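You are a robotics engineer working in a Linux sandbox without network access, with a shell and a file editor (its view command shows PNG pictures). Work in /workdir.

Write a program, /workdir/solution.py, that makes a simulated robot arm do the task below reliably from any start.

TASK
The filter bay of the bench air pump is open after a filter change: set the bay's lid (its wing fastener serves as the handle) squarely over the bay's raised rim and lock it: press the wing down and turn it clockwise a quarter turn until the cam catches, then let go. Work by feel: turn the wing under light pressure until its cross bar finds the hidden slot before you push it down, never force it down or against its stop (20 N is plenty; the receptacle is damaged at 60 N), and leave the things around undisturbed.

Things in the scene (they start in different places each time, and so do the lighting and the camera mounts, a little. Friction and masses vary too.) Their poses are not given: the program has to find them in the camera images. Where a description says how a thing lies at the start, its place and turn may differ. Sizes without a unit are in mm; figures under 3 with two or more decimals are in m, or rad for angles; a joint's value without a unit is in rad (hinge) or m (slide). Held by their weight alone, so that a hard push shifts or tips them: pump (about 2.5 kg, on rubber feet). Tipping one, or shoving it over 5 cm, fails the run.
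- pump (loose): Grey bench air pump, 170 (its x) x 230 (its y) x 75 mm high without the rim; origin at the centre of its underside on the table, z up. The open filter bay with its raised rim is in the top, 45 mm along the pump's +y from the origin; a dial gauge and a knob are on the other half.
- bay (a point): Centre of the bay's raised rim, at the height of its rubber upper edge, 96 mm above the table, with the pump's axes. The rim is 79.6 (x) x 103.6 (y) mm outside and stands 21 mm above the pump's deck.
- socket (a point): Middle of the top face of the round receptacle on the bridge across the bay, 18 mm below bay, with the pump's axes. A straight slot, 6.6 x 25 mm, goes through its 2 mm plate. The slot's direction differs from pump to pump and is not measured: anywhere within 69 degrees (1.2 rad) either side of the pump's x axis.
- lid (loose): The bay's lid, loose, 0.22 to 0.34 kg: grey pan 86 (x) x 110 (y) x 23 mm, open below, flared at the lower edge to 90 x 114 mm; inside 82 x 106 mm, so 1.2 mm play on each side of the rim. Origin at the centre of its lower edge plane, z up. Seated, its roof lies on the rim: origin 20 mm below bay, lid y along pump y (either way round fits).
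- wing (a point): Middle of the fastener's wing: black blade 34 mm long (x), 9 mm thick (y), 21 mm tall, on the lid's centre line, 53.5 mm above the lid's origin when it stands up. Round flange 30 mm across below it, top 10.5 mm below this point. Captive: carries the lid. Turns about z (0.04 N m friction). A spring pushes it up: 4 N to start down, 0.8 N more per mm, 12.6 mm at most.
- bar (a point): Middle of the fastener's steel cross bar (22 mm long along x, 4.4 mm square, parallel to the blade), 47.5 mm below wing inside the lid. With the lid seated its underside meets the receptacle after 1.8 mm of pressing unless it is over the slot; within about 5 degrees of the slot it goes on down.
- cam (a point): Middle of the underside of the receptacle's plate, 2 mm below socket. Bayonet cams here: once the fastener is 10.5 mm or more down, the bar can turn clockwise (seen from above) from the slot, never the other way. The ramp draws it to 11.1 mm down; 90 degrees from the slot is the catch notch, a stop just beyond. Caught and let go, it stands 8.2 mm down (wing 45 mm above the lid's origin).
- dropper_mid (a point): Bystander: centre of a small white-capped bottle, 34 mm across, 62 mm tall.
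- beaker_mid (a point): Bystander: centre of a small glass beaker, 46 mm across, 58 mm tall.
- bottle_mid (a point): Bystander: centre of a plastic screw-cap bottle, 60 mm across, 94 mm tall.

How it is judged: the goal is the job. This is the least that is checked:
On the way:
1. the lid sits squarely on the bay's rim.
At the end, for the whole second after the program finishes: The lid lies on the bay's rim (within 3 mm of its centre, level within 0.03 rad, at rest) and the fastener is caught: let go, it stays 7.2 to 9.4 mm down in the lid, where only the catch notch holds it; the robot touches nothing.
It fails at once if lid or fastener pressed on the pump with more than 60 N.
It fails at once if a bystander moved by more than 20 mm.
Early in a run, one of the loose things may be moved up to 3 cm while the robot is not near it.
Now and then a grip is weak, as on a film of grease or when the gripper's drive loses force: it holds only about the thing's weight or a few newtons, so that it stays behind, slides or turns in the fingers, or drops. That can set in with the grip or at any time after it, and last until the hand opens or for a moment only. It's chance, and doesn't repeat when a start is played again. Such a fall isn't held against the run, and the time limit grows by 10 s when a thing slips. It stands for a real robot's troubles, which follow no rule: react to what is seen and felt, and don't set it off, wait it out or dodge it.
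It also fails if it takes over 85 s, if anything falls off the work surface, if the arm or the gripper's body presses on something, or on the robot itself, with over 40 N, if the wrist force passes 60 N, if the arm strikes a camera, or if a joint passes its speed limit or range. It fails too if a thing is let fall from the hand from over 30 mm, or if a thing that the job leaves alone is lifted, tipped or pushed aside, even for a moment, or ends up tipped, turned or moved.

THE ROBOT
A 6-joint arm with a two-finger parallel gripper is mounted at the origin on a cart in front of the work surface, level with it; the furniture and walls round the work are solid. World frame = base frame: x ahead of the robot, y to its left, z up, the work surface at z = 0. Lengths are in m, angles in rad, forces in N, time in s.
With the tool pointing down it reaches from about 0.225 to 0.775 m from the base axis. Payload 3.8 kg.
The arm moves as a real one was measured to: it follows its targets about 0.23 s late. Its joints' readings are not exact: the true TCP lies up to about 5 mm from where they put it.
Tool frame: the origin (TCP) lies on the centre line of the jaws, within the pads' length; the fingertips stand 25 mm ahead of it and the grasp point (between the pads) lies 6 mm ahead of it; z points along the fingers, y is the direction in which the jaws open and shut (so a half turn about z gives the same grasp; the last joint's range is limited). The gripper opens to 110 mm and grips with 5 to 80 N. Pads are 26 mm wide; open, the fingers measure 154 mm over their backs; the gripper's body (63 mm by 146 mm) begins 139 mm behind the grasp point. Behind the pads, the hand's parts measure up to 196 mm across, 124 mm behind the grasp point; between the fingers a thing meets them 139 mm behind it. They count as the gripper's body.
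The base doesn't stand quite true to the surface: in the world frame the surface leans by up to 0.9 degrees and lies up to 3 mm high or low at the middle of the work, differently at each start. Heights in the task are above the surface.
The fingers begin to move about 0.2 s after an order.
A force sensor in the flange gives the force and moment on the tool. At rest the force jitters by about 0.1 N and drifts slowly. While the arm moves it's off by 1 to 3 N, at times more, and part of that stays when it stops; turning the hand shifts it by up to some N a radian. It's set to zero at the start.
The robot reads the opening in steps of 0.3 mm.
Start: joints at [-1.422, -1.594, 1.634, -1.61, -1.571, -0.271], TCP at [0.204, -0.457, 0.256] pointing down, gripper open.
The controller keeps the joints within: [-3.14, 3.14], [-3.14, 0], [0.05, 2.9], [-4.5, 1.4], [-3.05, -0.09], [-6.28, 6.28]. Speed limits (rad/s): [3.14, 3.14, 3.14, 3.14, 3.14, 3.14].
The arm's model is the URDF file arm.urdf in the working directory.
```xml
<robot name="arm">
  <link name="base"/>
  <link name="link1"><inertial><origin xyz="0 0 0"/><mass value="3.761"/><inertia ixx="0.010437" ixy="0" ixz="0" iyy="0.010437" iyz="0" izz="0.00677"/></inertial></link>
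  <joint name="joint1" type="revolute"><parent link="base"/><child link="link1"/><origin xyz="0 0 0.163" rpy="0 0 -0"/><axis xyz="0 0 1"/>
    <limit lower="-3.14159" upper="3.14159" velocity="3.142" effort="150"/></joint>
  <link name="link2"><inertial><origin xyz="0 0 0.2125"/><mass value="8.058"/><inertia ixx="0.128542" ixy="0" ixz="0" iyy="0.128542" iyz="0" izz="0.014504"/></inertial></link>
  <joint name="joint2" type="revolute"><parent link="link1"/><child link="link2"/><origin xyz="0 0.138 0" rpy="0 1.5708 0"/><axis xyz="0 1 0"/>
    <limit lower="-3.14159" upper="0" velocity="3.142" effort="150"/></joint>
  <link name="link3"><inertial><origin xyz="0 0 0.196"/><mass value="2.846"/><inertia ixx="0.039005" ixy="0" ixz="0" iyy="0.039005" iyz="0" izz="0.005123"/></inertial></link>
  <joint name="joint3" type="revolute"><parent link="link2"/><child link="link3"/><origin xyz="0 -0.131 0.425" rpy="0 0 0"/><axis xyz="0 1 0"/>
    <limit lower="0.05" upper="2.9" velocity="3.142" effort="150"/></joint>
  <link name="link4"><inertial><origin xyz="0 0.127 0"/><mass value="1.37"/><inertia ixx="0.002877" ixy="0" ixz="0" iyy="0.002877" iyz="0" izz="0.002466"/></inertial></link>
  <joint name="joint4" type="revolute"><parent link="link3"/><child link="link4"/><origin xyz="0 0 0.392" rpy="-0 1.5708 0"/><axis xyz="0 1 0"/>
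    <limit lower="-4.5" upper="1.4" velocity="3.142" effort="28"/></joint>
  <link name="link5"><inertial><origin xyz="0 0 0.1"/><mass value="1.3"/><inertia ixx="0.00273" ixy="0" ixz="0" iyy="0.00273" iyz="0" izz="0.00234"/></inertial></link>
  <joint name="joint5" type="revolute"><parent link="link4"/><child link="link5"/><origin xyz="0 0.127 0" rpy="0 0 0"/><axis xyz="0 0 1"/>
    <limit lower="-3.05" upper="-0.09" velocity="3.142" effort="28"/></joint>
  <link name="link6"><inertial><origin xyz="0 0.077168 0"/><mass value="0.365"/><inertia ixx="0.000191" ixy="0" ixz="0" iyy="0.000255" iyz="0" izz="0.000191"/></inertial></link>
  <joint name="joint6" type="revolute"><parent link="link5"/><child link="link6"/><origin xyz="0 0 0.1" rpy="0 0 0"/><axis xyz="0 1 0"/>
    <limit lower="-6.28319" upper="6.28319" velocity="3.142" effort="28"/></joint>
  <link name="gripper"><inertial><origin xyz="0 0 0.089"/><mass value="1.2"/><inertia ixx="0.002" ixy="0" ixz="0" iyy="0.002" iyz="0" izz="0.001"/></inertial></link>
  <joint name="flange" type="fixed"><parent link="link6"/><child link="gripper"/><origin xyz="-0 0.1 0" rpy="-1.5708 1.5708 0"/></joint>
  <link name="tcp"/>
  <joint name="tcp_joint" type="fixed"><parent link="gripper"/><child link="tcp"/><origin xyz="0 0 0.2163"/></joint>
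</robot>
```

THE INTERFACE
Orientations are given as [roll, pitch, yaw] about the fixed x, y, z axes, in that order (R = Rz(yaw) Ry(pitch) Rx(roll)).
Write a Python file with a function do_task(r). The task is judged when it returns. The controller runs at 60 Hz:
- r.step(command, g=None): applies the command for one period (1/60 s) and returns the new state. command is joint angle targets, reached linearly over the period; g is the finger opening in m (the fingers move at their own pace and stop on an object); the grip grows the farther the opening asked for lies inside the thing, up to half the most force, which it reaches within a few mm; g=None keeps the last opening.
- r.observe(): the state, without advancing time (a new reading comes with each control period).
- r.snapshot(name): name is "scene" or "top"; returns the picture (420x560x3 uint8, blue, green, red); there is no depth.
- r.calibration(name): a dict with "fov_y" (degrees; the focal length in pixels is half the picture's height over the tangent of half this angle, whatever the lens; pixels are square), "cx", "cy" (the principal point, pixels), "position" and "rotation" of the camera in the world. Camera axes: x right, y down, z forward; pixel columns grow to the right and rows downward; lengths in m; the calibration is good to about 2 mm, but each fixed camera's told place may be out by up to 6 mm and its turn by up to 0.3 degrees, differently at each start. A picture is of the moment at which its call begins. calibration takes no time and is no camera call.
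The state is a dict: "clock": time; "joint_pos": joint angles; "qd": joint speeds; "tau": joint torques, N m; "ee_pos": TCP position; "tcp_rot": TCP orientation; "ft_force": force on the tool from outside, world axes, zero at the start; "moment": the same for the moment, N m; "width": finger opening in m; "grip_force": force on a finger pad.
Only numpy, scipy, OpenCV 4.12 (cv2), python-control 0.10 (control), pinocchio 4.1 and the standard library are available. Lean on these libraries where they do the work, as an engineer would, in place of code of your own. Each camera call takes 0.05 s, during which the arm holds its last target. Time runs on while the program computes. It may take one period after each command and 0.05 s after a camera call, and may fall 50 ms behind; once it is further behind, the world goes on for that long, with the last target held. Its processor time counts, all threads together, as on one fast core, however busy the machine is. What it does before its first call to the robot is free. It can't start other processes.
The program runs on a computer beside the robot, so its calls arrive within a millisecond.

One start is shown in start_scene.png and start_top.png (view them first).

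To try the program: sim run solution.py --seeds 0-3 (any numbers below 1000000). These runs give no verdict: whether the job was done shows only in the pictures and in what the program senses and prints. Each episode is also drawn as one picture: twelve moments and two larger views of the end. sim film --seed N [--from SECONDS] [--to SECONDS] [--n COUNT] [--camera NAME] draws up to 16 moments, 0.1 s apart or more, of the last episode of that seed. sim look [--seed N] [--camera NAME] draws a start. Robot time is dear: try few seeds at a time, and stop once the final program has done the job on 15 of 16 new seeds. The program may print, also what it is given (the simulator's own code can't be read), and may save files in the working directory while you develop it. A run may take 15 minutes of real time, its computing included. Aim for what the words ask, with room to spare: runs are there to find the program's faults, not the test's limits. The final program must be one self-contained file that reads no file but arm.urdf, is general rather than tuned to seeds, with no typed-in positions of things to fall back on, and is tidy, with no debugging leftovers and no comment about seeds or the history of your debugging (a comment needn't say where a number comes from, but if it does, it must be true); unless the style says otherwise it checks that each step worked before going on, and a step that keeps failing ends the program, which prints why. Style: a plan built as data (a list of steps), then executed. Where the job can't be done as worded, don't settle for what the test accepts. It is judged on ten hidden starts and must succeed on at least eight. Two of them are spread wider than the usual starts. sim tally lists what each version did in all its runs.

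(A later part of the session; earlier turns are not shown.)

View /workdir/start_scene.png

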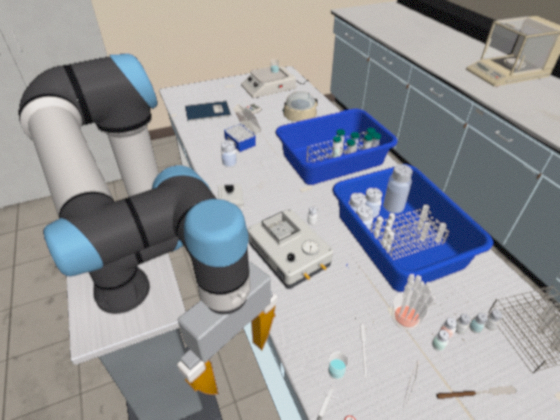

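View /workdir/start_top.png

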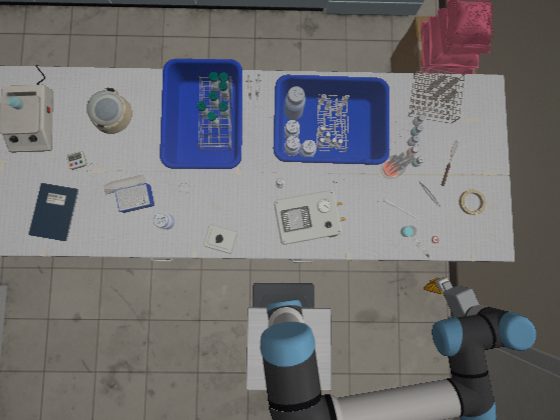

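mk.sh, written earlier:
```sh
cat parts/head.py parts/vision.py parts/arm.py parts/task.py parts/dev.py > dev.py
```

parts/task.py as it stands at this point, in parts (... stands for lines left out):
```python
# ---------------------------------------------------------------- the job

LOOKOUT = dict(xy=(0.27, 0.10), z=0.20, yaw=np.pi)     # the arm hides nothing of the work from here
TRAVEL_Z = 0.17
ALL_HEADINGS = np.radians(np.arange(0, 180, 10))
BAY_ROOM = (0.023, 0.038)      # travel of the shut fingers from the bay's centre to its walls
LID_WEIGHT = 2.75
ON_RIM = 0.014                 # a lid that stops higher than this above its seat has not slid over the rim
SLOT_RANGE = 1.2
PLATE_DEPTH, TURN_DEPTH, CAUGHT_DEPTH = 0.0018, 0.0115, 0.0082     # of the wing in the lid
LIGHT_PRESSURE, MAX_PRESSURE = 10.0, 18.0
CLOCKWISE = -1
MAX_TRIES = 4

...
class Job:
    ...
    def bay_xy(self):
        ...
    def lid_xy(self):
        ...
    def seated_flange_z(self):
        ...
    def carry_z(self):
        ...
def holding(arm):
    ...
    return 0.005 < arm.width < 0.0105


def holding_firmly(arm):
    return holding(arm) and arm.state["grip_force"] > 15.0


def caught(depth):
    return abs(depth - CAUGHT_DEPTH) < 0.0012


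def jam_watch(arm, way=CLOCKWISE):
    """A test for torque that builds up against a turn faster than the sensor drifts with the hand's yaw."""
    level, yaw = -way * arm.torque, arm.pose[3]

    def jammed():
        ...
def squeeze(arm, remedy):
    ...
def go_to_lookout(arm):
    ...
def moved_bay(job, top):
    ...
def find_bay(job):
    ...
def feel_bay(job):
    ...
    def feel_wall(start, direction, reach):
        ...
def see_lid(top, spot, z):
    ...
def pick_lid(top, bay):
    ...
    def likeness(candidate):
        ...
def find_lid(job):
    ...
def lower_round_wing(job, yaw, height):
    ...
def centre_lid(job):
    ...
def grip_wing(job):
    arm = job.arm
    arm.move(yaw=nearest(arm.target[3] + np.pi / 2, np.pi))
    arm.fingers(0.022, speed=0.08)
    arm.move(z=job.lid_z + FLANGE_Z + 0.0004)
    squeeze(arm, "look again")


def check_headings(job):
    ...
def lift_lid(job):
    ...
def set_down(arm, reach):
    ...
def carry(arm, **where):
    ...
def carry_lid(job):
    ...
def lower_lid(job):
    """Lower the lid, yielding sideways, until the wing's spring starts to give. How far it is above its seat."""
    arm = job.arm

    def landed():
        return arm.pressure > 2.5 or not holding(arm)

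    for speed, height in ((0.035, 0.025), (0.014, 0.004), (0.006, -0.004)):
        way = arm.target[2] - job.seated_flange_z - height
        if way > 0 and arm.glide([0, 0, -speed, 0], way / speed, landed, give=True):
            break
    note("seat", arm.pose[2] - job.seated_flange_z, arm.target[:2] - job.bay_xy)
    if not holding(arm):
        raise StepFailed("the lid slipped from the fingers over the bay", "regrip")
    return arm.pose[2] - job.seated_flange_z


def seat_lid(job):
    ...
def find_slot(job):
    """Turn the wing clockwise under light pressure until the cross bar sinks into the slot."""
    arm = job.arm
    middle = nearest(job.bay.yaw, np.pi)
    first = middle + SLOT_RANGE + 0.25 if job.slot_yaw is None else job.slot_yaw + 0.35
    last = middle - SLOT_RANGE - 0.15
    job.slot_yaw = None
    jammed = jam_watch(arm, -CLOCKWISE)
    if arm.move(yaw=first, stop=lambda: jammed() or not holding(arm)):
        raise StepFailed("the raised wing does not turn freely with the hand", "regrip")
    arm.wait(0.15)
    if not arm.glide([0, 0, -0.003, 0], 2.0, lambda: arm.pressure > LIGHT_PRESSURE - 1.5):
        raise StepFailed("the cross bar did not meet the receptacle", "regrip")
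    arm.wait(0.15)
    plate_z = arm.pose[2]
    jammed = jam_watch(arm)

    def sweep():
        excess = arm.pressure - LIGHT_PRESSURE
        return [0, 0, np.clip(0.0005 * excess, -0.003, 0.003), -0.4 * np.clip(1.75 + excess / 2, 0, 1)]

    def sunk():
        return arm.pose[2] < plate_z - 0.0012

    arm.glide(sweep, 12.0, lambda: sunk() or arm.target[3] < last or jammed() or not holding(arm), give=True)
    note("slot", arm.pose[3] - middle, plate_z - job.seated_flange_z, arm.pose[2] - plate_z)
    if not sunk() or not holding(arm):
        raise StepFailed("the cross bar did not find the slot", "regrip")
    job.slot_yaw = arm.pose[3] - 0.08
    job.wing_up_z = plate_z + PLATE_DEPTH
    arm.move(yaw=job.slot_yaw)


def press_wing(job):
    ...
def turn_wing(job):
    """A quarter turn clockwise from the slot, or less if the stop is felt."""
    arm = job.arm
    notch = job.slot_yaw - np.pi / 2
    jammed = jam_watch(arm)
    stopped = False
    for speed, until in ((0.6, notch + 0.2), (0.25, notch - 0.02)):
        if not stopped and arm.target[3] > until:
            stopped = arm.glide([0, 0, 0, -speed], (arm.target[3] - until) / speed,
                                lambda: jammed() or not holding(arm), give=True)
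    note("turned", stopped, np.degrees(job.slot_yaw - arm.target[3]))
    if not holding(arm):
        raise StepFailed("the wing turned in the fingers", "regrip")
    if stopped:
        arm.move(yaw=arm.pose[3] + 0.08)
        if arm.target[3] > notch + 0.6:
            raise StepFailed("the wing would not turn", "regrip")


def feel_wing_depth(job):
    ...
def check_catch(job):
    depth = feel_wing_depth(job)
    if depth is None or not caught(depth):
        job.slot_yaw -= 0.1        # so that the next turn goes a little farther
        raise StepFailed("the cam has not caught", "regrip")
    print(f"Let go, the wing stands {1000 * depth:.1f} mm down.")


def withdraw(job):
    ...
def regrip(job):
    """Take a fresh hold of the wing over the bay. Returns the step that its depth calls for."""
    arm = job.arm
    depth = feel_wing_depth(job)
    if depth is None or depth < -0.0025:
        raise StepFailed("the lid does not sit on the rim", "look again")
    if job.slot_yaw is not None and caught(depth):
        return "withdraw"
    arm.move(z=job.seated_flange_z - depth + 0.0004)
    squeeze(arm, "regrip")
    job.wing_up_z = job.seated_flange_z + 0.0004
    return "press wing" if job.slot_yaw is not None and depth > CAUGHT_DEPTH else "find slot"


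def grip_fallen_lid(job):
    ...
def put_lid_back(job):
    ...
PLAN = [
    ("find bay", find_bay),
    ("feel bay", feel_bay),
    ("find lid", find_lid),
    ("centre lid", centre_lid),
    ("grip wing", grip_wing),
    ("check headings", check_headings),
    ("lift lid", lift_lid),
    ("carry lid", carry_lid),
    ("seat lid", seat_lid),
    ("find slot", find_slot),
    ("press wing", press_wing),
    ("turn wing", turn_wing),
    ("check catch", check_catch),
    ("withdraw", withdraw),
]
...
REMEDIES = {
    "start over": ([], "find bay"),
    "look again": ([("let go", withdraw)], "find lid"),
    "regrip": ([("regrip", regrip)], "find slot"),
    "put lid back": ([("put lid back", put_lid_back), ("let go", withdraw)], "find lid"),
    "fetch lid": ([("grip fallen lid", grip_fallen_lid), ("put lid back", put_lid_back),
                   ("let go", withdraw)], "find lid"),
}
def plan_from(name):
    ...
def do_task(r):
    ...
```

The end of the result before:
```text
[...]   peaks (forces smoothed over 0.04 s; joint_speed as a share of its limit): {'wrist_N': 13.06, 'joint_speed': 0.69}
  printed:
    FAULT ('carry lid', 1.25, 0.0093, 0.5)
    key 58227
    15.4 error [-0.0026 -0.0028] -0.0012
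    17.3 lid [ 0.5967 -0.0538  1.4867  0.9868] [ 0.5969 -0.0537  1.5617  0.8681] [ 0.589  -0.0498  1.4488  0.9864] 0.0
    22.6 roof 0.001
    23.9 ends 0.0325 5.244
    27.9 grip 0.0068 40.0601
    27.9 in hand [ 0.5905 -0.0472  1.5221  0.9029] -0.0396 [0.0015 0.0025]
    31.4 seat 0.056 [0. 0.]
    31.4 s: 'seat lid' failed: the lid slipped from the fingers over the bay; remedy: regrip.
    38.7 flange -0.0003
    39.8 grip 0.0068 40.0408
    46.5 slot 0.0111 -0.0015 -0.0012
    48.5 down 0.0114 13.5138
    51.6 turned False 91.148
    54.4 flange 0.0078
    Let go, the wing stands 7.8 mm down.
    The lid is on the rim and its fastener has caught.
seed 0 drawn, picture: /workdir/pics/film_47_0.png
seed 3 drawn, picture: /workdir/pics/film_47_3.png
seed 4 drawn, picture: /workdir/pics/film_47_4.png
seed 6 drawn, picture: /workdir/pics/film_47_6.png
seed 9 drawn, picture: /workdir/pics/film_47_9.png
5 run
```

```bash
cd /workdir; python3 - <<'E'
import re
s=open('parts/task.py').read()
s=s.replace('''def caught(depth):
    return abs(depth - CAUGHT_DEPTH) < 0.0012
''','''def caught(job, depth):
    """The wing has made its quarter turn and stands as deep as the notch holds it; the ramp holds it deeper."""
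    turned = job.slot_yaw is not None and job.slot_yaw - job.arm.target[3] > 1.2
    return turned and -0.0013 < depth - CAUGHT_DEPTH < 0.0009
''')
s=s.replace("if job.slot_yaw is not None and caught(depth):","if caught(job, depth):").replace("not caught(depth)","not caught(job, depth)")
s=s.replace("and depth > CAUGHT_DEPTH else","and depth > 2 * PLATE_DEPTH else")
s=s.replace("    job.wing_up_z = job.seated_flange_z + 0.0004","    job.wing_up_z = job.seated_flange_z + GRIP_GAP").replace("depth + 0.0004)","depth + GRIP_GAP)").replace("FLANGE_Z + 0.0004)","FLANGE_Z + GRIP_GAP)")
s=s.replace("LID_WEIGHT = 2.75\n","LID_WEIGHT = 2.75              # middle of its range\nGRIP_GAP = 0.0004              # fingertips above the flange, so that they can press on it if the pads slide\n")
s=s.replace("    job.slot_yaw = arm.pose[3] - 0.08\n","    job.slot_yaw = arm.pose[3] - 0.08          # the bar sinks in some 5 degrees before the slot's middle\n")
s=s.replace('''    if not sunk() or not holding(arm):
        raise StepFailed("the cross bar did not find the slot", "regrip")''','''    if not holding(arm):
        raise StepFailed("the wing turned in the fingers", "regrip")
    if not sunk():
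        raise StepFailed("the cross bar did not find the slot", "regrip")''')
open('parts/task.py','w').write(s)
t=''.join(open('parts/%s.py'%n).read() for n in ('head','vision','arm','task'))
t=re.sub(r'(?m)^ *note\(.*\n','',t)
open('solution.py','w').write(t)
E
sh mk.sh; python3 -m pyflakes solution.py 2>&1 | head; awk 'length>120' solution.py; cat solution.py | sed -n '1,420p'
```

```bash
cd /workdir; sed -n '420,900p' solution.py
```

```text
"""Set the filter bay's lid on the air pump and lock its quarter-turn fastener.

The cameras give the headings of pump, lid and wing, and their places to about a
centimetre. Everything finer is found by touch. PLAN, at the end, lists the steps.
Units are m, rad, N and s.
"""
from collections import Counter, deque, namedtuple
from dataclasses import dataclass

import cv2
import numpy as np
import pinocchio as pin
from scipy.optimize import least_squares
from scipy.spatial.transform import Rotation
from scipy.special import expit

cv2.setNumThreads(1)

# Pump, measured from the point on the table under the bay's centre.
DECK_Z, SOCKET_Z, RIM_Z = 0.075, 0.078, 0.096
RIM_HALF = np.array([0.0398, 0.0518])
PUMP_CENTRE, PUMP_HALF = np.array([0.0, -0.045]), np.array([0.085, 0.115])
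KNOB, KNOB_RADIUS = np.array([-0.042, -0.114]), 0.014
GAUGE, GAUGE_RADIUS = np.array([0.031, -0.114]), 0.029
SCREWS = [(x, y) for x in (-0.074, 0.074) for y in (0.059, -0.149)]

# Lid, measured from the centre of its lower edge.
LID_HALF, FLARE_HALF = np.array([0.043, 0.055]), np.array([0.045, 0.057])
ROOF_Z, FLANGE_Z, WING_TOP_Z = 0.023, 0.043, 0.064
BLADE_HALF, FLANGE_RADIUS = np.array([0.017, 0.0045]), 0.015
SEATED_Z = RIM_Z - 0.020

UP = np.array([0.0, 0.0, 1.0])


class StepFailed(Exception):
    """A step did not do what it should; `remedy` names an entry of REMEDIES."""

    def __init__(self, why, remedy="start over"):
        super().__init__(why)
        self.remedy = remedy


def turn2(yaw):
    return np.array([[np.cos(yaw), -np.sin(yaw)], [np.sin(yaw), np.cos(yaw)]])


def heading(yaw):
    return np.array([np.cos(yaw), np.sin(yaw), 0.0])


def nearest(angle, reference, period=np.pi):
    """The angle that equals `angle` modulo `period` and lies closest to `reference`."""
    return reference + (angle - reference + period / 2) % period - period / 2


# ---------------------------------------------------------------- vision

BLUR = {"top": 0.45, "scene": 1.0}             # of the pictures, in pixels
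SEARCH_X, SEARCH_Y, SEARCH_CELL = (0.22, 0.86), (-0.64, 0.64), 0.003

Sighting = namedtuple("Sighting", "xy yaw quality")


class View:
    """A picture, averaged over a few frames, with its camera's geometry."""

    def __init__(self, r, name, frames=2):
        cal = r.calibration(name)
        self.image = np.mean([r.snapshot(name) for _ in range(frames)], axis=0, dtype=np.float32)
        self.blur = BLUR[name]
        self.origin = np.asarray(cal["position"])
        self.axes = Rotation.from_euler("xyz", cal["rotation"]).as_matrix()
        self.focal = self.image.shape[0] / 2 / np.tan(np.radians(cal["fov_y"]) / 2)
        self.centre = np.array([cal["cx"], cal["cy"]])

    def project(self, points):
        p = (points - self.origin) @ self.axes
        return self.focal * p[..., :2] / p[..., 2:] + self.centre

    def along_ray(self, xy, z, other_z):
        """The place at height other_z that is seen behind (or before) the place xy at height z."""
        return self.origin[:2] + (xy - self.origin[:2]) * (self.origin[2] - other_z) / (self.origin[2] - z)

    def plan_view(self, z, xs, ys):
        """The picture's log brightness laid out on the level plane at height z."""
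        grid = np.stack(np.broadcast_arrays(xs[:, None], ys[None, :], z), axis=-1)
        uv = self.project(grid).astype(np.float32)
        grey = np.log(self.image.mean(axis=2) + 40)
        return cv2.remap(grey, uv[..., 0], uv[..., 1], cv2.INTER_LINEAR,
                         borderMode=cv2.BORDER_REPLICATE)


class Patch:
    """The pixels within the outline of the points `inside` and of none of the sets `outside`."""

    def __init__(self, view, inside, outside=()):
        mask = np.zeros(view.image.shape[:2], np.uint8)
        for points, value in [(inside, 1)] + [(points, 0) for points in outside]:
            hull = cv2.convexHull(np.round(16 * view.project(points)).astype(np.int32))
            cv2.fillConvexPoly(mask, hull, value, shift=4)
        if mask.sum() < 30:
            raise StepFailed("the thing is out of the camera's sight", "look again")
        u, v, w, h = cv2.boundingRect(cv2.dilate(mask, np.ones((5, 5))))
        self.view, self.mask = view, mask[v:v + h, u:u + w] > 0
        self.pixels = np.array(np.meshgrid(np.arange(u, u + w), np.arange(v, v + h))).reshape(2, -1)
        seen = view.image[v:v + h, u:u + w][self.mask]
        self.seen = seen - seen.mean(axis=0)
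        used = self.pixels.T[self.mask.ravel()]
        self.slope = (used - used.mean(axis=0)) / 20

    def cover(self, points):
        """How much of each pixel the convex body with these corners covers."""
        uv = self.view.project(points)
        hull = uv[cv2.convexHull(uv.astype(np.float32), returnPoints=False)[:, 0]]
        edges = np.roll(hull, -1, axis=0) - hull
        inward = edges[:, ::-1] * [-1, 1] / (np.linalg.norm(edges, axis=1, keepdims=True) + 1e-9)
        depth = inward @ self.pixels - (inward * hull).sum(axis=1, keepdims=True)
        return expit(depth.min(axis=0) / 0.2).reshape(self.mask.shape)

    def mismatch(self, layers):
        """Picture minus drawing. Layers (lists of bodies) go back to front, each in its best colour."""
        free, shares = np.ones(self.mask.shape), []
        for bodies in reversed(layers):
            shares.append(free * np.max([self.cover(body) for body in bodies], axis=0))
            free = free - shares[-1]
        shares = [cv2.GaussianBlur(s, (7, 7), self.view.blur)[self.mask] for s in shares + [free]]
        basis = np.column_stack(shares + [shares[-1][:, None] * self.slope])
        colours = np.linalg.solve(basis.T @ basis + 1e-3 * np.eye(basis.shape[1]), basis.T @ self.seen)
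        return (self.seen - basis @ colours).ravel()

    def fit(self, draw, starts, **options):
        """Fit draw(x, y, yaw, ...) from the best start; also give the share of the variance explained."""
        def mismatch(p):
            return self.mismatch(draw(p))

        start = min(starts, key=lambda p: np.abs(mismatch(p)).sum())
        scale = np.where(np.arange(len(start)) == 2, 2e-2, 1e-3)
        fit = least_squares(lambda step: mismatch(start + step * scale), np.zeros(len(start)),
                            ftol=1e-3, max_nfev=15, **options)
        return start + fit.x * scale, 1 - fit.fun.var() / self.mismatch([]).var()


def rectangle(half, centre=(0, 0)):
    return np.array([[1, 1], [-1, 1], [-1, -1], [1, -1]]) * half + centre


def circle(radius, centre=(0, 0), corners=16):
    angles = np.arange(corners) * 2 * np.pi / corners
    return radius * np.column_stack([np.cos(angles), np.sin(angles)]) + centre


def place(outline, xy, yaw, *heights):
    """World corners of a flat outline, repeated at each of the heights."""
    flat = outline @ turn2(yaw).T + xy
    return np.vstack([np.column_stack([flat, np.full(len(flat), z)]) for z in heights])


def box_faces(view, foot, top):
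    """As layers: the sides of a box that face the camera, then its top."""
    faces = []
    for i in range(4):
        j = (i + 1) % 4
        if np.cross(foot[j] - foot[i], top[i] - foot[i]) @ (view.origin - foot[i]) > 0:
            faces.append([np.array([foot[i], foot[j], top[j], top[i]])])
    return faces + [[top]]


def search_grid():
    return np.arange(*SEARCH_X, SEARCH_CELL), np.arange(*SEARCH_Y, SEARCH_CELL)


def template_grid(reach):
    n = int(reach / SEARCH_CELL)
    ticks = np.arange(-n, n + 1) * SEARCH_CELL
    return np.stack(np.meshgrid(ticks, ticks, indexing="ij"), axis=-1)


def match(image, template):
    """Normalised correlation with the template centred on each cell of the image."""
    n = len(template) // 2
    padded = cv2.copyMakeBorder(image, n, n, n, n, cv2.BORDER_REPLICATE)
    return cv2.matchTemplate(padded, template.astype(np.float32), cv2.TM_CCOEFF_NORMED)


def spot_bay(top):
    """Rough place and heading of the bay: a dark frame on a light deck, with the knob beyond."""
    xs, ys = search_grid()
    image, grid = top.plan_view(RIM_Z, xs, ys), template_grid(0.066)
    knobs = match(image, np.linalg.norm(template_grid(0.021), axis=-1) > KNOB_RADIUS)
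    best = (-np.inf, None, None)
    for yaw in np.radians(np.arange(-90, 90, 6)):
        beyond = (np.abs(grid @ turn2(yaw)) - RIM_HALF).max(axis=-1)
        frames = match(image, expit(beyond / 0.0015) + 0.6 * expit((-0.006 - beyond) / 0.0015))
        for way in (yaw, yaw + np.pi):
            shift = np.round(turn2(way) @ KNOB / SEARCH_CELL).astype(int)
            score = frames + 0.5 * np.roll(cv2.dilate(knobs, np.ones((5, 5))), -shift, axis=(0, 1))
            i, j = np.unravel_index(score.argmax(), score.shape)
            if score[i, j] > best[0]:
                best = (score[i, j], np.array([xs[i], ys[j]]), nearest(way, 0, 2 * np.pi))
    return Sighting(best[1], best[2], quality=best[0])


def fit_bay(top, guess):
    """Refine a sighting of the bay by fitting a drawing of the pump's deck to the picture."""
    def draw(p):
        xy, yaw, rim = p[:2], p[2], rectangle(RIM_HALF)
        screws = [place(circle(0.003, screw, 6), xy, yaw, DECK_Z) for screw in SCREWS]
        knob = [place(circle(KNOB_RADIUS, KNOB, 12), xy, yaw, DECK_Z + 0.002, DECK_Z + 0.014)]
        return [screws, knob] + box_faces(top, place(rim, xy, yaw, DECK_Z), place(rim, xy, yaw, RIM_Z))

    p = np.array([*guess.xy, guess.yaw])
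    for _ in range(2):
        deck = Patch(top, place(rectangle(PUMP_HALF - 0.007, PUMP_CENTRE), p[:2], p[2], DECK_Z),
                     [place(rectangle(RIM_HALF - 0.006), p[:2], p[2], RIM_Z),
                      place(circle(GAUGE_RADIUS + 0.005, GAUGE), p[:2], p[2], DECK_Z, RIM_Z)])
        p, quality = deck.fit(draw, [p])
    return Sighting(p[:2], p[2], quality)


def spot_wings(top, bay):
    """Places, likeliest first, of black spots of the wing's size on a plain ground."""
    xs, ys = search_grid()
    image = top.plan_view(FLANGE_Z, xs, ys)
    template = expit((np.linalg.norm(template_grid(0.033), axis=-1) - FLANGE_RADIUS) / 0.0015)
    score = match(image, template)
    score[cv2.blur(image, (21, 21)) - cv2.blur(image, (5, 5)) < 0.2] = 0
    cells = np.stack(np.meshgrid(xs, ys, indexing="ij"), axis=-1)
    score[np.linalg.norm(cells - bay.xy - turn2(bay.yaw) @ KNOB, axis=-1) < 0.025] = 0
    peaks = (score == cv2.dilate(score, np.ones((15, 15)))) & (score > 0.6)
    return cells[peaks][np.argsort(-score[peaks])]


def fit_lid(view, xy, z, yaws, hidden=()):
    """Place and heading of the lid's pan near xy, its lower edge at height z."""
    def draw(p):
        return box_faces(view, place(rectangle(FLARE_HALF), p[:2], p[2], z),
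                         place(rectangle(LID_HALF), p[:2], p[2], z + ROOF_Z))

    hidden = [place(circle(0.025), xy, 0, z + ROOF_Z, z + WING_TOP_Z), *hidden]
    outline, starts = circle(0.076), [np.array([*xy, yaw]) for yaw in yaws]
    for _ in range(2):
        patch = Patch(view, place(outline, starts[0][:2], starts[0][2], z, z + ROOF_Z), hidden)
        p, quality = patch.fit(draw, starts, loss="soft_l1", f_scale=4)
        outline, starts = rectangle(FLARE_HALF + 0.008), [p]
    return Sighting(p[:2], p[2], quality)


def fit_wing(view, xy, z, yaws):
    """Place and heading of the wing near xy. Glare thins dark shapes, so their size is fitted too."""
    def draw(p):
        xy, yaw, thin = p[:2], p[2], p[3]
        collar = place(circle(0.011), xy, 0, z + ROOF_Z, z + FLANGE_Z - 0.005)
        flange = place(circle(FLANGE_RADIUS - thin), xy, 0, z + FLANGE_Z - 0.005, z + FLANGE_Z)
        blade = place(rectangle(BLADE_HALF - 0.8 * thin), xy, yaw, z + FLANGE_Z, z + WING_TOP_Z - 0.002)
        return [[collar], [flange, blade]]

    starts = [np.array([*xy, yaw, 0.001]) for yaw in yaws]
    for _ in range(2):
        patch = Patch(view, place(circle(0.026), starts[0][:2], 0, z + ROOF_Z, z + WING_TOP_Z))
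        p, quality = patch.fit(draw, starts)
        starts = [np.array([*p[:2], yaw, p[3]]) for yaw in (p[2], *yaws)]
    return Sighting(p[:2], p[2], quality)


def blackness(view):
    """How much each pixel looks like the middle of a small black thing."""
    value = np.log(view.image.max(axis=2) + 40)
    return cv2.GaussianBlur(value, (0, 0), 6) - cv2.GaussianBlur(value, (0, 0), 2)


def blackest(view, points):
    uv = np.round(view.project(points)).astype(int)
    uv = np.clip(uv, 0, np.array(view.image.shape[1::-1]) - 1)
    return points[blackness(view)[uv[:, 1], uv[:, 0]].argmax()]


# ---------------------------------------------------------------- arm

DT = 1 / 60
TIP = 0.025          # fingertips ahead of the TCP
LEAD = 0.115         # the slowest part of the arm's lag, which the targets anticipate
LEVER = 0.28         # moment per newton of side force on the fingertips
SHUT, SQUEEZE = 0.002, 0.0


class Arm:
    """The arm, hand pointing down. A pose is (x, y, z, yaw) of the fingertips; the pads lie along yaw."""

    def __init__(self, r):
        self.r = r
        self.model = pin.buildModelFromUrdf("arm.urdf")
        self.data = self.model.createData()
        self.frame = self.model.getFrameId("tcp")
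        self.state = r.observe()
        self.q = np.array(self.state["joint_pos"])
        self.target = np.array([*self.state["ee_pos"] - TIP * UP, self.state["tcp_rot"][2]])
        self.opening = None
        self.wrenches = deque([np.zeros(6)], maxlen=10)
        self.zero = np.zeros(6)
        self.start_yaw = self.target[3]
        self.moment_bias = 0j

    @property
    def pose(self):
        yaw = nearest(self.state["tcp_rot"][2], self.target[3], 2 * np.pi)
        return np.array([*self.state["ee_pos"] - TIP * UP, yaw])

    @property
    def width(self):
        return self.state["width"]

    def wrench(self, samples):
        return np.mean(list(self.wrenches)[-samples:], axis=0) - self.zero

    @property
    def pressure(self):
        """How hard the hand presses down."""
        return self.wrench(3)[2]

    @property
    def side_force(self):
        """Level force on the fingertips, from the moment, which is far steadier than the force."""
        w = self.wrench(1)
        return np.array([-w[4], w[3], 0.0]) / LEVER

    @property
    def torque(self):
        return self.wrench(3)[5]

    def send(self, pose):
        """Aim at the pose for one period."""
        self.target = np.array(pose, dtype=float)
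        goal = pin.SE3(pin.rpy.rpyToMatrix(np.pi, 0.0, self.target[3]), self.target[:3] + TIP * UP)
        before = self.q
        for _ in range(2):
            pin.framesForwardKinematics(self.model, self.data, self.q)
            error = pin.log6(self.data.oMf[self.frame].actInv(goal)).vector
            jacobian = pin.computeFrameJacobian(self.model, self.data, self.q, self.frame)
            self.q = self.q + np.linalg.solve(jacobian, error)
        self.state = self.r.step(self.q + LEAD * (self.q - before) / DT, self.opening)
        bias = self.moment_bias * self.turned()
        self.wrenches.append(np.concatenate([self.state["ft_force"],
                                             self.state["moment"] - np.array([bias.real, bias.imag, 0])]))

    def turned(self):
        return np.exp(1j * self.pose[3]) - np.exp(1j * self.start_yaw)

    def learn_bias(self):
        """The sensor's bias turns with the hand; one free reading at a new yaw gives it."""
        self.tare(0.1)
        if abs(self.turned()) > 0.5:
            self.moment_bias += complex(*self.zero[3:5]) / self.turned()

    def wait(self, seconds):
        for _ in range(round(seconds / DT)):
            self.send(self.target)

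    def tare(self, settle=0.2, load=0.0):
        """Zero the sensor. A load now hanging from the hand will not count as pressure once set down."""
        self.wait(settle + self.wrenches.maxlen * DT)
        self.zero = np.mean(self.wrenches, axis=0) + [0, 0, load, 0, 0, 0]

    def follow(self, path, seconds, stop=None):
        """Run through path(0..1) with least jerk; true if stop() cut it short."""
        for t in np.linspace(0, 1, int(seconds / DT) + 2)[1:]:
            self.send(path(t ** 3 * (10 - 15 * t + 6 * t * t)))
            if stop and stop():
                return True
        return False

    def goal(self, xy=None, z=None, yaw=None):
        x, y = self.target[:2] if xy is None else xy
        return np.array([x, y, self.target[2] if z is None else z, self.target[3] if yaw is None else yaw])

    @staticmethod
    def duration(distance, angle, pace):
        return max(0.2, 2.0 * np.sqrt(distance), 1.0 * np.sqrt(angle), 0.95 * angle) / pace

    def move(self, pace=1.0, stop=None, **where):
        """Move in a straight line."""
        start, step = self.target, self.goal(**where) - self.target
        seconds = self.duration(np.linalg.norm(step[:3]), abs(step[3]), pace)
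        return self.follow(lambda s: start + s * step, seconds, stop)

    def swing(self, pace=1.0, stop=None, **where):
        """Move on an arc round the base."""
        def polar(p):
            return np.array([np.hypot(p[0], p[1]), np.arctan2(p[1], p[0]), p[2], p[3]])

        def path(s):
            radius, bearing, z, yaw = start + s * step
            return [radius * np.cos(bearing), radius * np.sin(bearing), z, yaw]

        goal = self.goal(**where)
        start, step = polar(self.target), polar(goal) - polar(self.target)
        angle = max(abs(step[3] - step[1]), 1.3 * abs(step[1]))
        return self.follow(path, self.duration(np.linalg.norm((goal - self.target)[:3]), angle, pace), stop)

    def glide(self, velocity, seconds, stop=None, give=False):
        """Move at velocity (a vector, or a function giving one) until stop(); true if it stopped so.

        With `give`, the hand yields to side forces.
        """
        for _ in range(max(1, round(seconds / DT))):
            v = np.array(velocity() if callable(velocity) else velocity, dtype=float)
            if give:
                side = self.side_force
                v[:3] += np.clip(0.0007 * (side - np.clip(side, -1.5, 1.5)), -0.006, 0.006)
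            self.send(self.target + v * DT)
            if stop and stop():
                return True
        return False

    def touch(self, direction, speed, reach, force):
        """Advance until something pushes back, and draw back a little. The place of contact, or None."""
        def touching():
            return (self.pressure if direction[2] else -self.side_force @ direction) > force

        velocity = np.append(direction * speed, 0.0)
```

```text
        velocity = np.append(direction * speed, 0.0)
        if not self.glide(velocity, reach / speed, touching):
            return None
        contact = self.pose[:3]
        self.glide(-2 * velocity, 0.12)
        return contact

    def fingers(self, opening, speed=None):
        """Open or shut the fingers, at `speed` if given, and wait until they stand still."""
        if speed:
            for self.opening in np.linspace(self.width, opening, int(abs(self.width - opening) / speed / DT) + 2):
                self.send(self.target)
        self.opening = opening
        self.wait(0.3)
        for _ in range(15):
            before = self.width
            self.wait(0.07)
            if abs(self.width - before) < 0.0002:
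                return


# ---------------------------------------------------------------- the job

LOOKOUT = dict(xy=(0.27, 0.10), z=0.20, yaw=np.pi)     # the arm hides nothing of the work from here
TRAVEL_Z = 0.17
ALL_HEADINGS = np.radians(np.arange(0, 180, 10))
BAY_ROOM = (0.023, 0.038)      # travel of the shut fingers from the bay's centre to its walls
LID_WEIGHT = 2.75              # middle of its range
GRIP_GAP = 0.0004              # fingertips above the flange, so that they can press on it if the pads slide
ON_RIM = 0.014                 # a lid that stops higher than this above its seat has not slid over the rim
SLOT_RANGE = 1.2
PLATE_DEPTH, TURN_DEPTH, CAUGHT_DEPTH = 0.0018, 0.0115, 0.0082     # of the wing in the lid
LIGHT_PRESSURE, MAX_PRESSURE = 10.0, 18.0
CLOCKWISE = -1
MAX_TRIES = 4


@dataclass
class Job:
    """What is known so far. Sightings are as the top camera has them, the rest as the arm has it."""
    arm: Arm
    bay: Sighting = None
    lid: Sighting = None
    wing_yaw: float = None
    camera_error: np.ndarray = None    # the arm's place of a thing less the top camera's
    scene_error: np.ndarray = None     # the scene camera's place of a thing less the top camera's
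    table_z: float = None              # under the bay
    lid_z: float = None                # of the lid's lower edge, where it lies
    lid_home: np.ndarray = None        # x, y, z, yaw of the lid where it first lay: a free spot
    lid_in_hand: float = 0.0           # the lid's heading less the hand's
    wing_up_z: float = None            # of the fingertips as they hold the wing up on the seated lid
    slot_yaw: float = None

    @property
    def bay_xy(self):
        return self.bay.xy + self.camera_error

    @property
    def lid_xy(self):
        return self.lid.xy + self.camera_error

    @property
    def seated_flange_z(self):
        return self.table_z + SEATED_Z + FLANGE_Z

    @property
    def carry_z(self):
        """Fingertip height at which the lid clears the pump and the things around it."""
        return self.seated_flange_z + 0.056


def holding(arm):
    """The blade lies flat between the pads."""
    return 0.005 < arm.width < 0.0105


def holding_firmly(arm):
    return holding(arm) and arm.state["grip_force"] > 15.0


def caught(job, depth):
    """The wing has made its quarter turn and stands as deep as the notch holds it; the ramp holds it deeper."""
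    turned = job.slot_yaw is not None and job.slot_yaw - job.arm.target[3] > 1.2
    return turned and -0.0013 < depth - CAUGHT_DEPTH < 0.0009


def jam_watch(arm, way=CLOCKWISE):
    """A test for torque that builds up against a turn faster than the sensor drifts with the hand's yaw."""
    level, yaw = -way * arm.torque, arm.pose[3]

    def jammed():
        nonlocal level, yaw
        level = min(-way * arm.torque + 0.02, level + 0.7 * abs(arm.pose[3] - yaw))
        yaw = arm.pose[3]
        return -way * arm.torque - level > 0.16

    return jammed


def squeeze(arm, remedy):
    """Grip the blade, afresh if the grip turns out feeble."""
    arm.fingers(SQUEEZE, speed=0.04)
    if arm.width > 0.005 and not holding_firmly(arm):
        arm.fingers(arm.width + 0.010)
        arm.fingers(SQUEEZE, speed=0.04)
    if not holding_firmly(arm):
        raise StepFailed("the fingers got no firm hold of the blade", remedy)


def go_to_lookout(arm):
    if arm.target[2] < TRAVEL_Z:
        arm.move(z=TRAVEL_Z)
    arm.swing(**LOOKOUT)
    arm.wait(0.1)


def moved_bay(job, top):
    """The bay's new sighting if it is plainly seen somewhere else, or None."""
    bay = fit_bay(top, spot_bay(top))
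    shifted = np.linalg.norm(bay.xy - job.bay.xy) > 0.0015 or abs(bay.yaw - job.bay.yaw) > 0.015
    return bay if shifted and bay.quality > job.bay.quality - 0.05 else None


def find_bay(job):
    go_to_lookout(job.arm)
    job.arm.opening = SHUT
    job.arm.learn_bias()
    top = View(job.arm.r, "top")
    job.bay = fit_bay(top, spot_bay(top))
    if job.bay.quality < 0.75:
        raise StepFailed("the bay is not to be seen")


def feel_bay(job):
    """Touch the receptacle and, from inside, the bay's four walls with the shut fingers."""
    arm, bay = job.arm, job.bay
    arm.opening = SHUT
    arm.swing(xy=bay.xy, z=RIM_Z + 0.045, yaw=nearest(bay.yaw, np.pi))
    arm.move(z=RIM_Z + 0.012)
    arm.tare()
    floor = arm.touch(-UP, 0.018, 0.018, 2.0)
    if floor is None:
        floor = arm.touch(-UP, 0.012, 0.028, 2.0)
    if floor is None or abs(floor[2] - SOCKET_Z) > 0.013:
        raise StepFailed("the fingers did not meet the receptacle")
    arm.move(z=floor[2] + 0.006)

    def feel_wall(start, direction, reach):
        bumped = arm.move(xy=start[:2], pace=0.8, stop=lambda: np.linalg.norm(arm.side_force) > 4.0)
        if bumped:
            arm.move(xy=centre[:2])
            raise StepFailed("the bay is not where it was seen")
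        arm.tare(0.15)
        contact = arm.touch(direction, 0.012, reach, 1.0)
        if contact is None:
            raise StepFailed("a wall of the bay was not felt")
        return contact

    centre = arm.target[:3].copy()
    for axis, room in zip((heading(bay.yaw), heading(bay.yaw + np.pi / 2)), BAY_ROOM):
        first = feel_wall(centre + axis * (room - 0.019), axis, 0.045)
        second = feel_wall(first - axis * (2 * room - 0.007), -axis, 0.014)
        centre += axis * (((first + second) / 2 - centre) @ axis)
    arm.move(xy=centre[:2])
    if np.linalg.norm(centre[:2] - floor[:2]) > 0.010:
        arm.tare()
        floor = arm.touch(-UP, 0.012, 0.012, 2.0)
        if floor is None:
            raise StepFailed("the fingers did not meet the receptacle")
    job.camera_error, job.table_z = centre[:2] - bay.xy, floor[2] - SOCKET_Z


def see_lid(top, spot, z):
    """Sightings of wing and lid for a spot from spot_wings, were the lid's lower edge at height z."""
    wing = fit_wing(top, top.along_ray(spot, FLANGE_Z, z + FLANGE_Z), z, ALL_HEADINGS)
    return wing, fit_lid(top, wing.xy, z, ALL_HEADINGS)


def pick_lid(top, bay):
    """The black spot that looks most like the wing on its lid, and the sightings of both."""
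    def likeness(candidate):
        _, wing, lid = candidate
        return wing.quality + 0.1 * lid.quality

    best = max(((spot, *see_lid(top, spot, 0.0)) for spot in spot_wings(top, bay)[:3]), key=likeness, default=None)
    if best is None or likeness(best) < 0.94:
        raise StepFailed("the lid's wing is not to be seen", "look again")
    return best


def find_lid(job):
    """Sight lid and wing. At first the lid is on the table; after a fall both cameras give its height."""
    arm, first_time = job.arm, job.lid_home is None
    go_to_lookout(arm)
    top, scene = View(arm.r, "top"), View(arm.r, "scene")
    moved = moved_bay(job, top)
    if moved and first_time:
        raise StepFailed("the pump has been moved", "start over")
    job.bay = moved or job.bay
    spot, wing, lid = pick_lid(top, job.bay)

    if first_time:
        near = place(template_grid(0.024).reshape(-1, 2), wing.xy, 0, FLANGE_Z)
    else:
        near = np.array([[*top.along_ray(wing.xy, FLANGE_Z, h) + job.scene_error, h]
                         for h in FLANGE_Z + np.arange(-0.01, 0.11, 0.002)])
    flange = blackest(scene, near)
    z = flange[2] - FLANGE_Z if flange[2] > FLANGE_Z + 0.014 else 0.0
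    if z:
        wing, lid = see_lid(top, spot, z)
    side = fit_wing(scene, flange[:2], z, ALL_HEADINGS)
    gap = nearest(side.yaw - wing.yaw, 0.0)
    job.wing_yaw = wing.yaw + (0.6 * gap if side.quality > 0.97 and abs(gap) < 0.3 else 0.0)
    job.lid, job.lid_z = lid._replace(xy=wing.xy), job.table_z + z

    if first_time:
        job.scene_error = side.xy - wing.xy if side.quality > 0.9 else np.zeros(2)
        job.lid_home = np.array([*job.lid_xy, job.lid_z, lid.yaw])
    elif z or np.linalg.norm(lid.xy - wing.xy) > 0.005:
        raise StepFailed("the lid does not lie flat on the table", "fetch lid")


def lower_round_wing(job, yaw, height):
    """Lower the open fingers round the wing to `height` above the lid's lower edge; false if stopped short."""
    arm = job.arm
    arm.opening = 0.058
    arm.swing(xy=job.lid_xy, z=max(TRAVEL_Z, job.lid_z + 0.1), yaw=yaw)
    arm.move(z=job.lid_z + WING_TOP_Z + 0.012)
    arm.tare()
    return arm.touch(-UP, 0.03, WING_TOP_Z + 0.012 - height, 2.5) is None


def centre_lid(job):
    """Feel the roof's height, then close on the blade's two ends, which slides it under the hand's axis."""
    arm = job.arm
    if not lower_round_wing(job, nearest(job.wing_yaw + np.pi / 2, np.pi), ROOF_Z + 0.014):
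        fallen = np.linalg.norm(job.lid_xy - job.lid_home[:2]) > 0.04
        raise StepFailed("the fingers met something above the lid's roof", "fetch lid" if fallen else "look again")
    roof = arm.touch(-UP, 0.012, 0.028, 2.0)
    if roof is None:
        raise StepFailed("the lid's roof was not felt", "look again")
    job.lid_z = roof[2] - ROOF_Z
    arm.move(z=job.lid_z + FLANGE_Z + 0.002)
    arm.fingers(2 * BLADE_HALF[0] - 0.0015, speed=0.05)
    force = arm.state["grip_force"]
    arm.fingers(0.052)
    if force < 0.3:
        raise StepFailed("the blade is not between the fingers", "look again")


def grip_wing(job):
    arm = job.arm
    arm.move(yaw=nearest(arm.target[3] + np.pi / 2, np.pi))
    arm.fingers(0.022, speed=0.08)
    arm.move(z=job.lid_z + FLANGE_Z + GRIP_GAP)
    squeeze(arm, "look again")


def check_headings(job):
    """Closing the fingers may have turned the lid a little, and the pump may have been moved."""
    arm = job.arm
    job.bay = moved_bay(job, View(arm.r, "top", frames=1)) or job.bay
    xy, yaw = arm.target[:2] - job.camera_error + job.scene_error, arm.target[3]
    hand = np.vstack([place(rectangle([0.018, 0.016]), xy, yaw, FLANGE_Z),
                      place(rectangle([0.024, 0.040]), xy, yaw, 0.15)])
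    pump = [place(rectangle(half + 0.008, centre), job.bay.xy + job.scene_error, job.bay.yaw, 0.0, top)
            for half, centre, top in ((PUMP_HALF, PUMP_CENTRE, DECK_Z), (RIM_HALF, (0, 0), RIM_Z))]
    lid = fit_lid(View(arm.r, "scene"), xy, 0.0, [job.lid.yaw], [hand, *pump])
    trusted = lid.quality > 0.7 and abs(lid.yaw - job.lid.yaw) < 0.25
    job.lid_in_hand = (lid.yaw if trusted else job.lid.yaw) - yaw


def lift_lid(job):
    arm = job.arm
    start = arm.target[2]
    if arm.move(z=job.carry_z, pace=0.65, stop=lambda: not holding_firmly(arm)):
        arm.wait(0.1)
        if holding(arm):
            arm.move(z=min(arm.target[2], start + 0.01), stop=lambda: arm.pressure > 5.0)
            set_down(arm, 0.015)
        raise StepFailed("the grip gave way", "look again")


def set_down(arm, reach):
    arm.tare(0.15, load=LID_WEIGHT)
    arm.glide([0, 0, -0.02, 0], reach / 0.02, lambda: arm.pressure > 2.5 or not holding(arm))


def carry(arm, **where):
    if arm.move(**where, pace=0.75, stop=lambda: not holding(arm)):
        arm.wait(0.3)
        raise StepFailed("the lid slipped from the fingers", "look again")


def carry_lid(job):
    carry(job.arm, xy=job.bay_xy, yaw=nearest(job.bay.yaw - job.lid_in_hand, np.pi))


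def lower_lid(job):
    """Lower the lid, yielding sideways, until the wing's spring starts to give. How far it is above its seat."""
    arm = job.arm

    def landed():
        return arm.pressure > 2.5 or not holding(arm)

    for speed, height in ((0.035, 0.025), (0.014, 0.004), (0.006, -0.004)):
        way = arm.target[2] - job.seated_flange_z - height
        if way > 0 and arm.glide([0, 0, -speed, 0], way / speed, landed, give=True):
            break
    if not holding(arm):
        raise StepFailed("the lid slipped from the fingers over the bay", "regrip")
    return arm.pose[2] - job.seated_flange_z


def seat_lid(job):
    """Set the lid over the rim; should it land on top of it, try it turned a little either way."""
    arm = job.arm
    square = arm.target[3]
    arm.tare(load=LID_WEIGHT)
    gap = lower_lid(job)
    for twist in (0.06, -0.06):
        if gap > ON_RIM:
            arm.move(z=arm.target[2] + 0.005)
            arm.move(xy=job.bay_xy, yaw=square + twist)
            gap = lower_lid(job)
    if gap > ON_RIM:
        raise StepFailed("the lid comes down on top of the rim", "put lid back")
    if abs(gap) > 0.0025:
        raise StepFailed("the lid stopped off its seat", "regrip")


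def find_slot(job):
    """Turn the wing clockwise under light pressure until the cross bar sinks into the slot."""
    arm = job.arm
    middle = nearest(job.bay.yaw, np.pi)
    first = middle + SLOT_RANGE + 0.25 if job.slot_yaw is None else job.slot_yaw + 0.35
    last = middle - SLOT_RANGE - 0.15
    job.slot_yaw = None
    jammed = jam_watch(arm, -CLOCKWISE)
    if arm.move(yaw=first, stop=lambda: jammed() or not holding(arm)):
        raise StepFailed("the raised wing does not turn freely with the hand", "regrip")
    arm.wait(0.15)
    if not arm.glide([0, 0, -0.003, 0], 2.0, lambda: arm.pressure > LIGHT_PRESSURE - 1.5):
        raise StepFailed("the cross bar did not meet the receptacle", "regrip")
    arm.wait(0.15)
    plate_z = arm.pose[2]
    jammed = jam_watch(arm)

    def sweep():
        excess = arm.pressure - LIGHT_PRESSURE
        return [0, 0, np.clip(0.0005 * excess, -0.003, 0.003), -0.4 * np.clip(1.75 + excess / 2, 0, 1)]

    def sunk():
        return arm.pose[2] < plate_z - 0.0012

    arm.glide(sweep, 12.0, lambda: sunk() or arm.target[3] < last or jammed() or not holding(arm), give=True)
    if not holding(arm):
        raise StepFailed("the wing turned in the fingers", "regrip")
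    if not sunk():
        raise StepFailed("the cross bar did not find the slot", "regrip")
    job.slot_yaw = arm.pose[3] - 0.08          # the bar sinks in some 5 degrees before the slot's middle
    job.wing_up_z = plate_z + PLATE_DEPTH
    arm.move(yaw=job.slot_yaw)


def press_wing(job):
    arm = job.arm
    goal = job.wing_up_z - TURN_DEPTH
    arm.glide([0, 0, -0.006, 0], 3.0,
              lambda: arm.pose[2] < goal + 0.0007 or arm.pressure > MAX_PRESSURE, give=True)
    arm.wait(0.2)
    if arm.pose[2] > goal + 0.0008:
        raise StepFailed("the wing did not go down", "regrip")


def turn_wing(job):
    """A quarter turn clockwise from the slot, or less if the stop is felt."""
    arm = job.arm
    notch = job.slot_yaw - np.pi / 2
    jammed = jam_watch(arm)
    stopped = False
    for speed, until in ((0.6, notch + 0.2), (0.25, notch - 0.02)):
        if not stopped and arm.target[3] > until:
            stopped = arm.glide([0, 0, 0, -speed], (arm.target[3] - until) / speed,
                                lambda: jammed() or not holding(arm), give=True)
    if not holding(arm):
        raise StepFailed("the wing turned in the fingers", "regrip")
    if stopped:
        arm.move(yaw=arm.pose[3] + 0.08)
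        if arm.target[3] > notch + 0.6:
            raise StepFailed("the wing would not turn", "regrip")


def feel_wing_depth(job):
    """Let the wing rise, let go, and touch its flange: how far down it stands, or None if it is not there."""
    arm = job.arm
    if arm.pressure > 2.0:
        arm.glide([0, 0, 0.005, 0], 3.0, lambda: arm.pressure < 3.0)
    arm.fingers(0.019)
    arm.move(z=max(arm.target[2] + 0.002, job.seated_flange_z - 0.004), pace=0.5)
    arm.tare()
    flange = arm.touch(-UP, 0.010, arm.target[2] - job.seated_flange_z + 0.014, 2.0)
    return None if flange is None else job.seated_flange_z - flange[2]


def check_catch(job):
    depth = feel_wing_depth(job)
    if depth is None or not caught(job, depth):
        job.slot_yaw -= 0.1        # so that the next turn goes a little farther
        raise StepFailed("the cam has not caught", "regrip")
    print(f"Let go, the wing stands {1000 * depth:.1f} mm down.")


def withdraw(job):
    job.arm.fingers(0.04)
    job.arm.move(z=max(job.arm.target[2] + 0.03, TRAVEL_Z))
    job.arm.wait(0.2)


def regrip(job):
    """Take a fresh hold of the wing over the bay. Returns the step that its depth calls for."""
    arm = job.arm
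    depth = feel_wing_depth(job)
    if depth is None or depth < -0.0025:
        raise StepFailed("the lid does not sit on the rim", "look again")
    if caught(job, depth):
        return "withdraw"
    arm.move(z=job.seated_flange_z - depth + GRIP_GAP)
    squeeze(arm, "regrip")
    job.wing_up_z = job.seated_flange_z + GRIP_GAP
    return "press wing" if job.slot_yaw is not None and depth > 2 * PLATE_DEPTH else "find slot"


def grip_fallen_lid(job):
    """Take the wing of a lid that may lie askew or on the pump."""
    arm = job.arm
    if arm.target[2] < TRAVEL_Z:
        arm.move(z=TRAVEL_Z)
    if not lower_round_wing(job, nearest(job.wing_yaw, np.pi), FLANGE_Z + 0.002):
        arm.move(z=arm.target[2] + 0.002)
    squeeze(arm, "look again")
    job.lid_in_hand = job.lid.yaw - arm.target[3]


def put_lid_back(job):
    arm = job.arm
    x, y, z, yaw = job.lid_home
    job.slot_yaw = None
    carry(arm, z=max(job.carry_z, arm.target[2] + 0.04))
    carry(arm, xy=(x, y), yaw=nearest(yaw - job.lid_in_hand, np.pi))
    carry(arm, z=z + FLANGE_Z + 0.035)
    set_down(arm, 0.045)


# ---------------------------------------------------------------- the plan

PLAN = [
    ("find bay", find_bay),
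    ("feel bay", feel_bay),
    ("find lid", find_lid),
    ("centre lid", centre_lid),
    ("grip wing", grip_wing),
    ("check headings", check_headings),
    ("lift lid", lift_lid),
    ("carry lid", carry_lid),
    ("seat lid", seat_lid),
    ("find slot", find_slot),
    ("press wing", press_wing),
    ("turn wing", turn_wing),
    ("check catch", check_catch),
    ("withdraw", withdraw),
]

# Remedy: (extra steps, the step of PLAN to go on from unless an extra step names another).
REMEDIES = {
    "start over": ([], "find bay"),
    "look again": ([("let go", withdraw)], "find lid"),
    "regrip": ([("regrip", regrip)], "find slot"),
    "put lid back": ([("put lid back", put_lid_back), ("let go", withdraw)], "find lid"),
    "fetch lid": ([("grip fallen lid", grip_fallen_lid), ("put lid back", put_lid_back),
                   ("let go", withdraw)], "find lid"),
```

```bash
cd /workdir; python3 - <<'E'
import re
s=open('parts/task.py').read()
s=s.replace('''        bumped = arm.move(xy=start[:2], pace=0.8, stop=lambda: np.linalg.norm(arm.side_force) > 4.0)
        if bumped:
''','''        way = (start - arm.target[:3]) / np.linalg.norm(start - arm.target[:3])
        if arm.move(xy=start[:2], pace=0.8, stop=lambda: -arm.side_force @ way > 4.0):
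''')
s=s.replace('''    arm.opening = SHUT
    arm.swing(xy=bay.xy''','''    arm.swing(xy=bay.xy''')
s=s.replace('''def lift_lid(job):
''','''def lift_lid(job):
    """Lift the lid straight up; if the grip weakens, set it down again before it falls."""
''')
s=s.replace('''def press_wing(job):
''','''def press_wing(job):
    """Push the cross bar through the slot, deep enough to turn under the plate."""
''')
open('parts/task.py','w').write(s)
s=open('parts/arm.py').read()
s=s.replace('''            for self.opening in np.linspace(self.width, opening, int(abs(self.width - opening) / speed / DT) + 2):
''','''            for between in np.linspace(self.width, opening, int(abs(self.width - opening) / speed / DT) + 2):
                self.opening = between
''')
s=s.replace("1.0 * np.sqrt(angle)","np.sqrt(angle)").replace("def duration(distance, angle, pace):","def duration(distance, angle, pace=1.0):")
s=s.replace("def swing(self, pace=1.0, stop=None, **where):","def swing(self, **where):").replace("return self.follow(path, self.duration(np.linalg.norm((goal - self.target)[:3]), angle, pace), stop)","self.follow(path, self.duration(np.linalg.norm((goal - self.target)[:3]), angle))")
s=s.replace('''    def turned(self):
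''','''    def turned(self):
        """The hand's heading less its heading at the start, as complex numbers."""
''')
s=s.replace("SHUT, SQUEEZE = 0.002, 0.0","SHUT, SQUEEZE = 0.002, 0.0     # finger openings: for probing, and for gripping the blade")
open('parts/arm.py','w').write(s)
t=''.join(open('parts/%s.py'%n).read() for n in ('head','vision','arm','task'))
t=re.sub(r'(?m)^ *note\(.*\n','',t)
open('solution.py','w').write(t)
E
sh mk.sh; sim run solution.py --seeds 200-207
```

```text
seed 200: ran (52.6 s, 0.43 s of it while the program computed)
  peaks (forces smoothed over 0.04 s; joint_speed as a share of its limit): {'wrist_N': 12.8, 'joint_speed': 0.61}
  printed:
    Let go, the wing stands 7.7 mm down.
    The lid is on the rim and its fastener has caught.
seed 201: ran (72.17 s, 0.37 s of it while the program computed)
  peaks (forces smoothed over 0.04 s; joint_speed as a share of its limit): {'wrist_N': 19.47, 'joint_speed': 0.61}
  printed:
    48.2 s: 'check catch' failed: the cam has not caught; remedy: regrip.
    55.6 s: 'check catch' failed: the cam has not caught; remedy: regrip.
    63.1 s: 'check catch' failed: the cam has not caught; remedy: regrip.
    Giving up: 'check catch' failed 4 times; last: the cam has not caught.
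seed 202: ran (55.93 s, 0.53 s of it while the program computed)
  peaks (forces smoothed over 0.04 s; joint_speed as a share of its limit): {'wrist_N': 12.82, 'joint_speed': 0.71}
  printed:
    5.3 s: 'feel bay' failed: the fingers did not meet the receptacle; remedy: start over.
    Let go, the wing stands 7.8 mm down.
    The lid is on the rim and its fastener has caught.
seed 203: ran (53.63 s, 0.47 s of it while the program computed)
  peaks (forces smoothed over 0.04 s; joint_speed as a share of its limit): {'wrist_N': 12.85, 'joint_speed': 0.65}
  printed:
    Let go, the wing stands 7.9 mm down.
    The lid is on the rim and its fastener has caught.
seed 204: ran (50.87 s, 0.43 s of it while the program computed)
  peaks (forces smoothed over 0.04 s; joint_speed as a share of its limit): {'wrist_N': 12.89, 'joint_speed': 0.65}
  printed:
    Let go, the wing stands 7.8 mm down.
    The lid is on the rim and its fastener has caught.
seed 205: ran (66.32 s, 0.6 s of it while the program computed)
  peaks (forces smoothed over 0.04 s; joint_speed as a share of its limit): {'wrist_N': 12.96, 'joint_speed': 0.61}
  printed:
    19.4 s: 'find lid' failed: the pump has been moved; remedy: start over.
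    Let go, the wing stands 7.8 mm down.
    The lid is on the rim and its fastener has caught.
seed 206: ran (49.18 s, 0.47 s of it while the program computed)
  peaks (forces smoothed over 0.04 s; joint_speed as a share of its limit): {'wrist_N': 12.96, 'joint_speed': 0.61}
  printed:
    Let go, the wing stands 8.0 mm down.
    The lid is on the rim and its fastener has caught.
seed 207: ran (50.03 s, 0.42 s of it while the program computed)
  peaks (forces smoothed over 0.04 s; joint_speed as a share of its limit): {'wrist_N': 12.84, 'joint_speed': 0.61}
  printed:
    Let go, the wing stands 7.8 mm down.
    The lid is on the rim and its fastener has caught.
seed 200 drawn, picture: /workdir/pics/film_55_200.png
seed 201 drawn, picture: /workdir/pics/film_55_201.png
seed 202 drawn, picture: /workdir/pics/film_55_202.png
seed 203 drawn, picture: /workdir/pics/film_55_203.png
seed 204 drawn, picture: /workdir/pics/film_55_204.png
seed 205 drawn, picture: /workdir/pics/film_55_205.png
seed 206 drawn, picture: /workdir/pics/film_55_206.png
seed 207 drawn, picture: /workdir/pics/film_55_207.png
8 run
```

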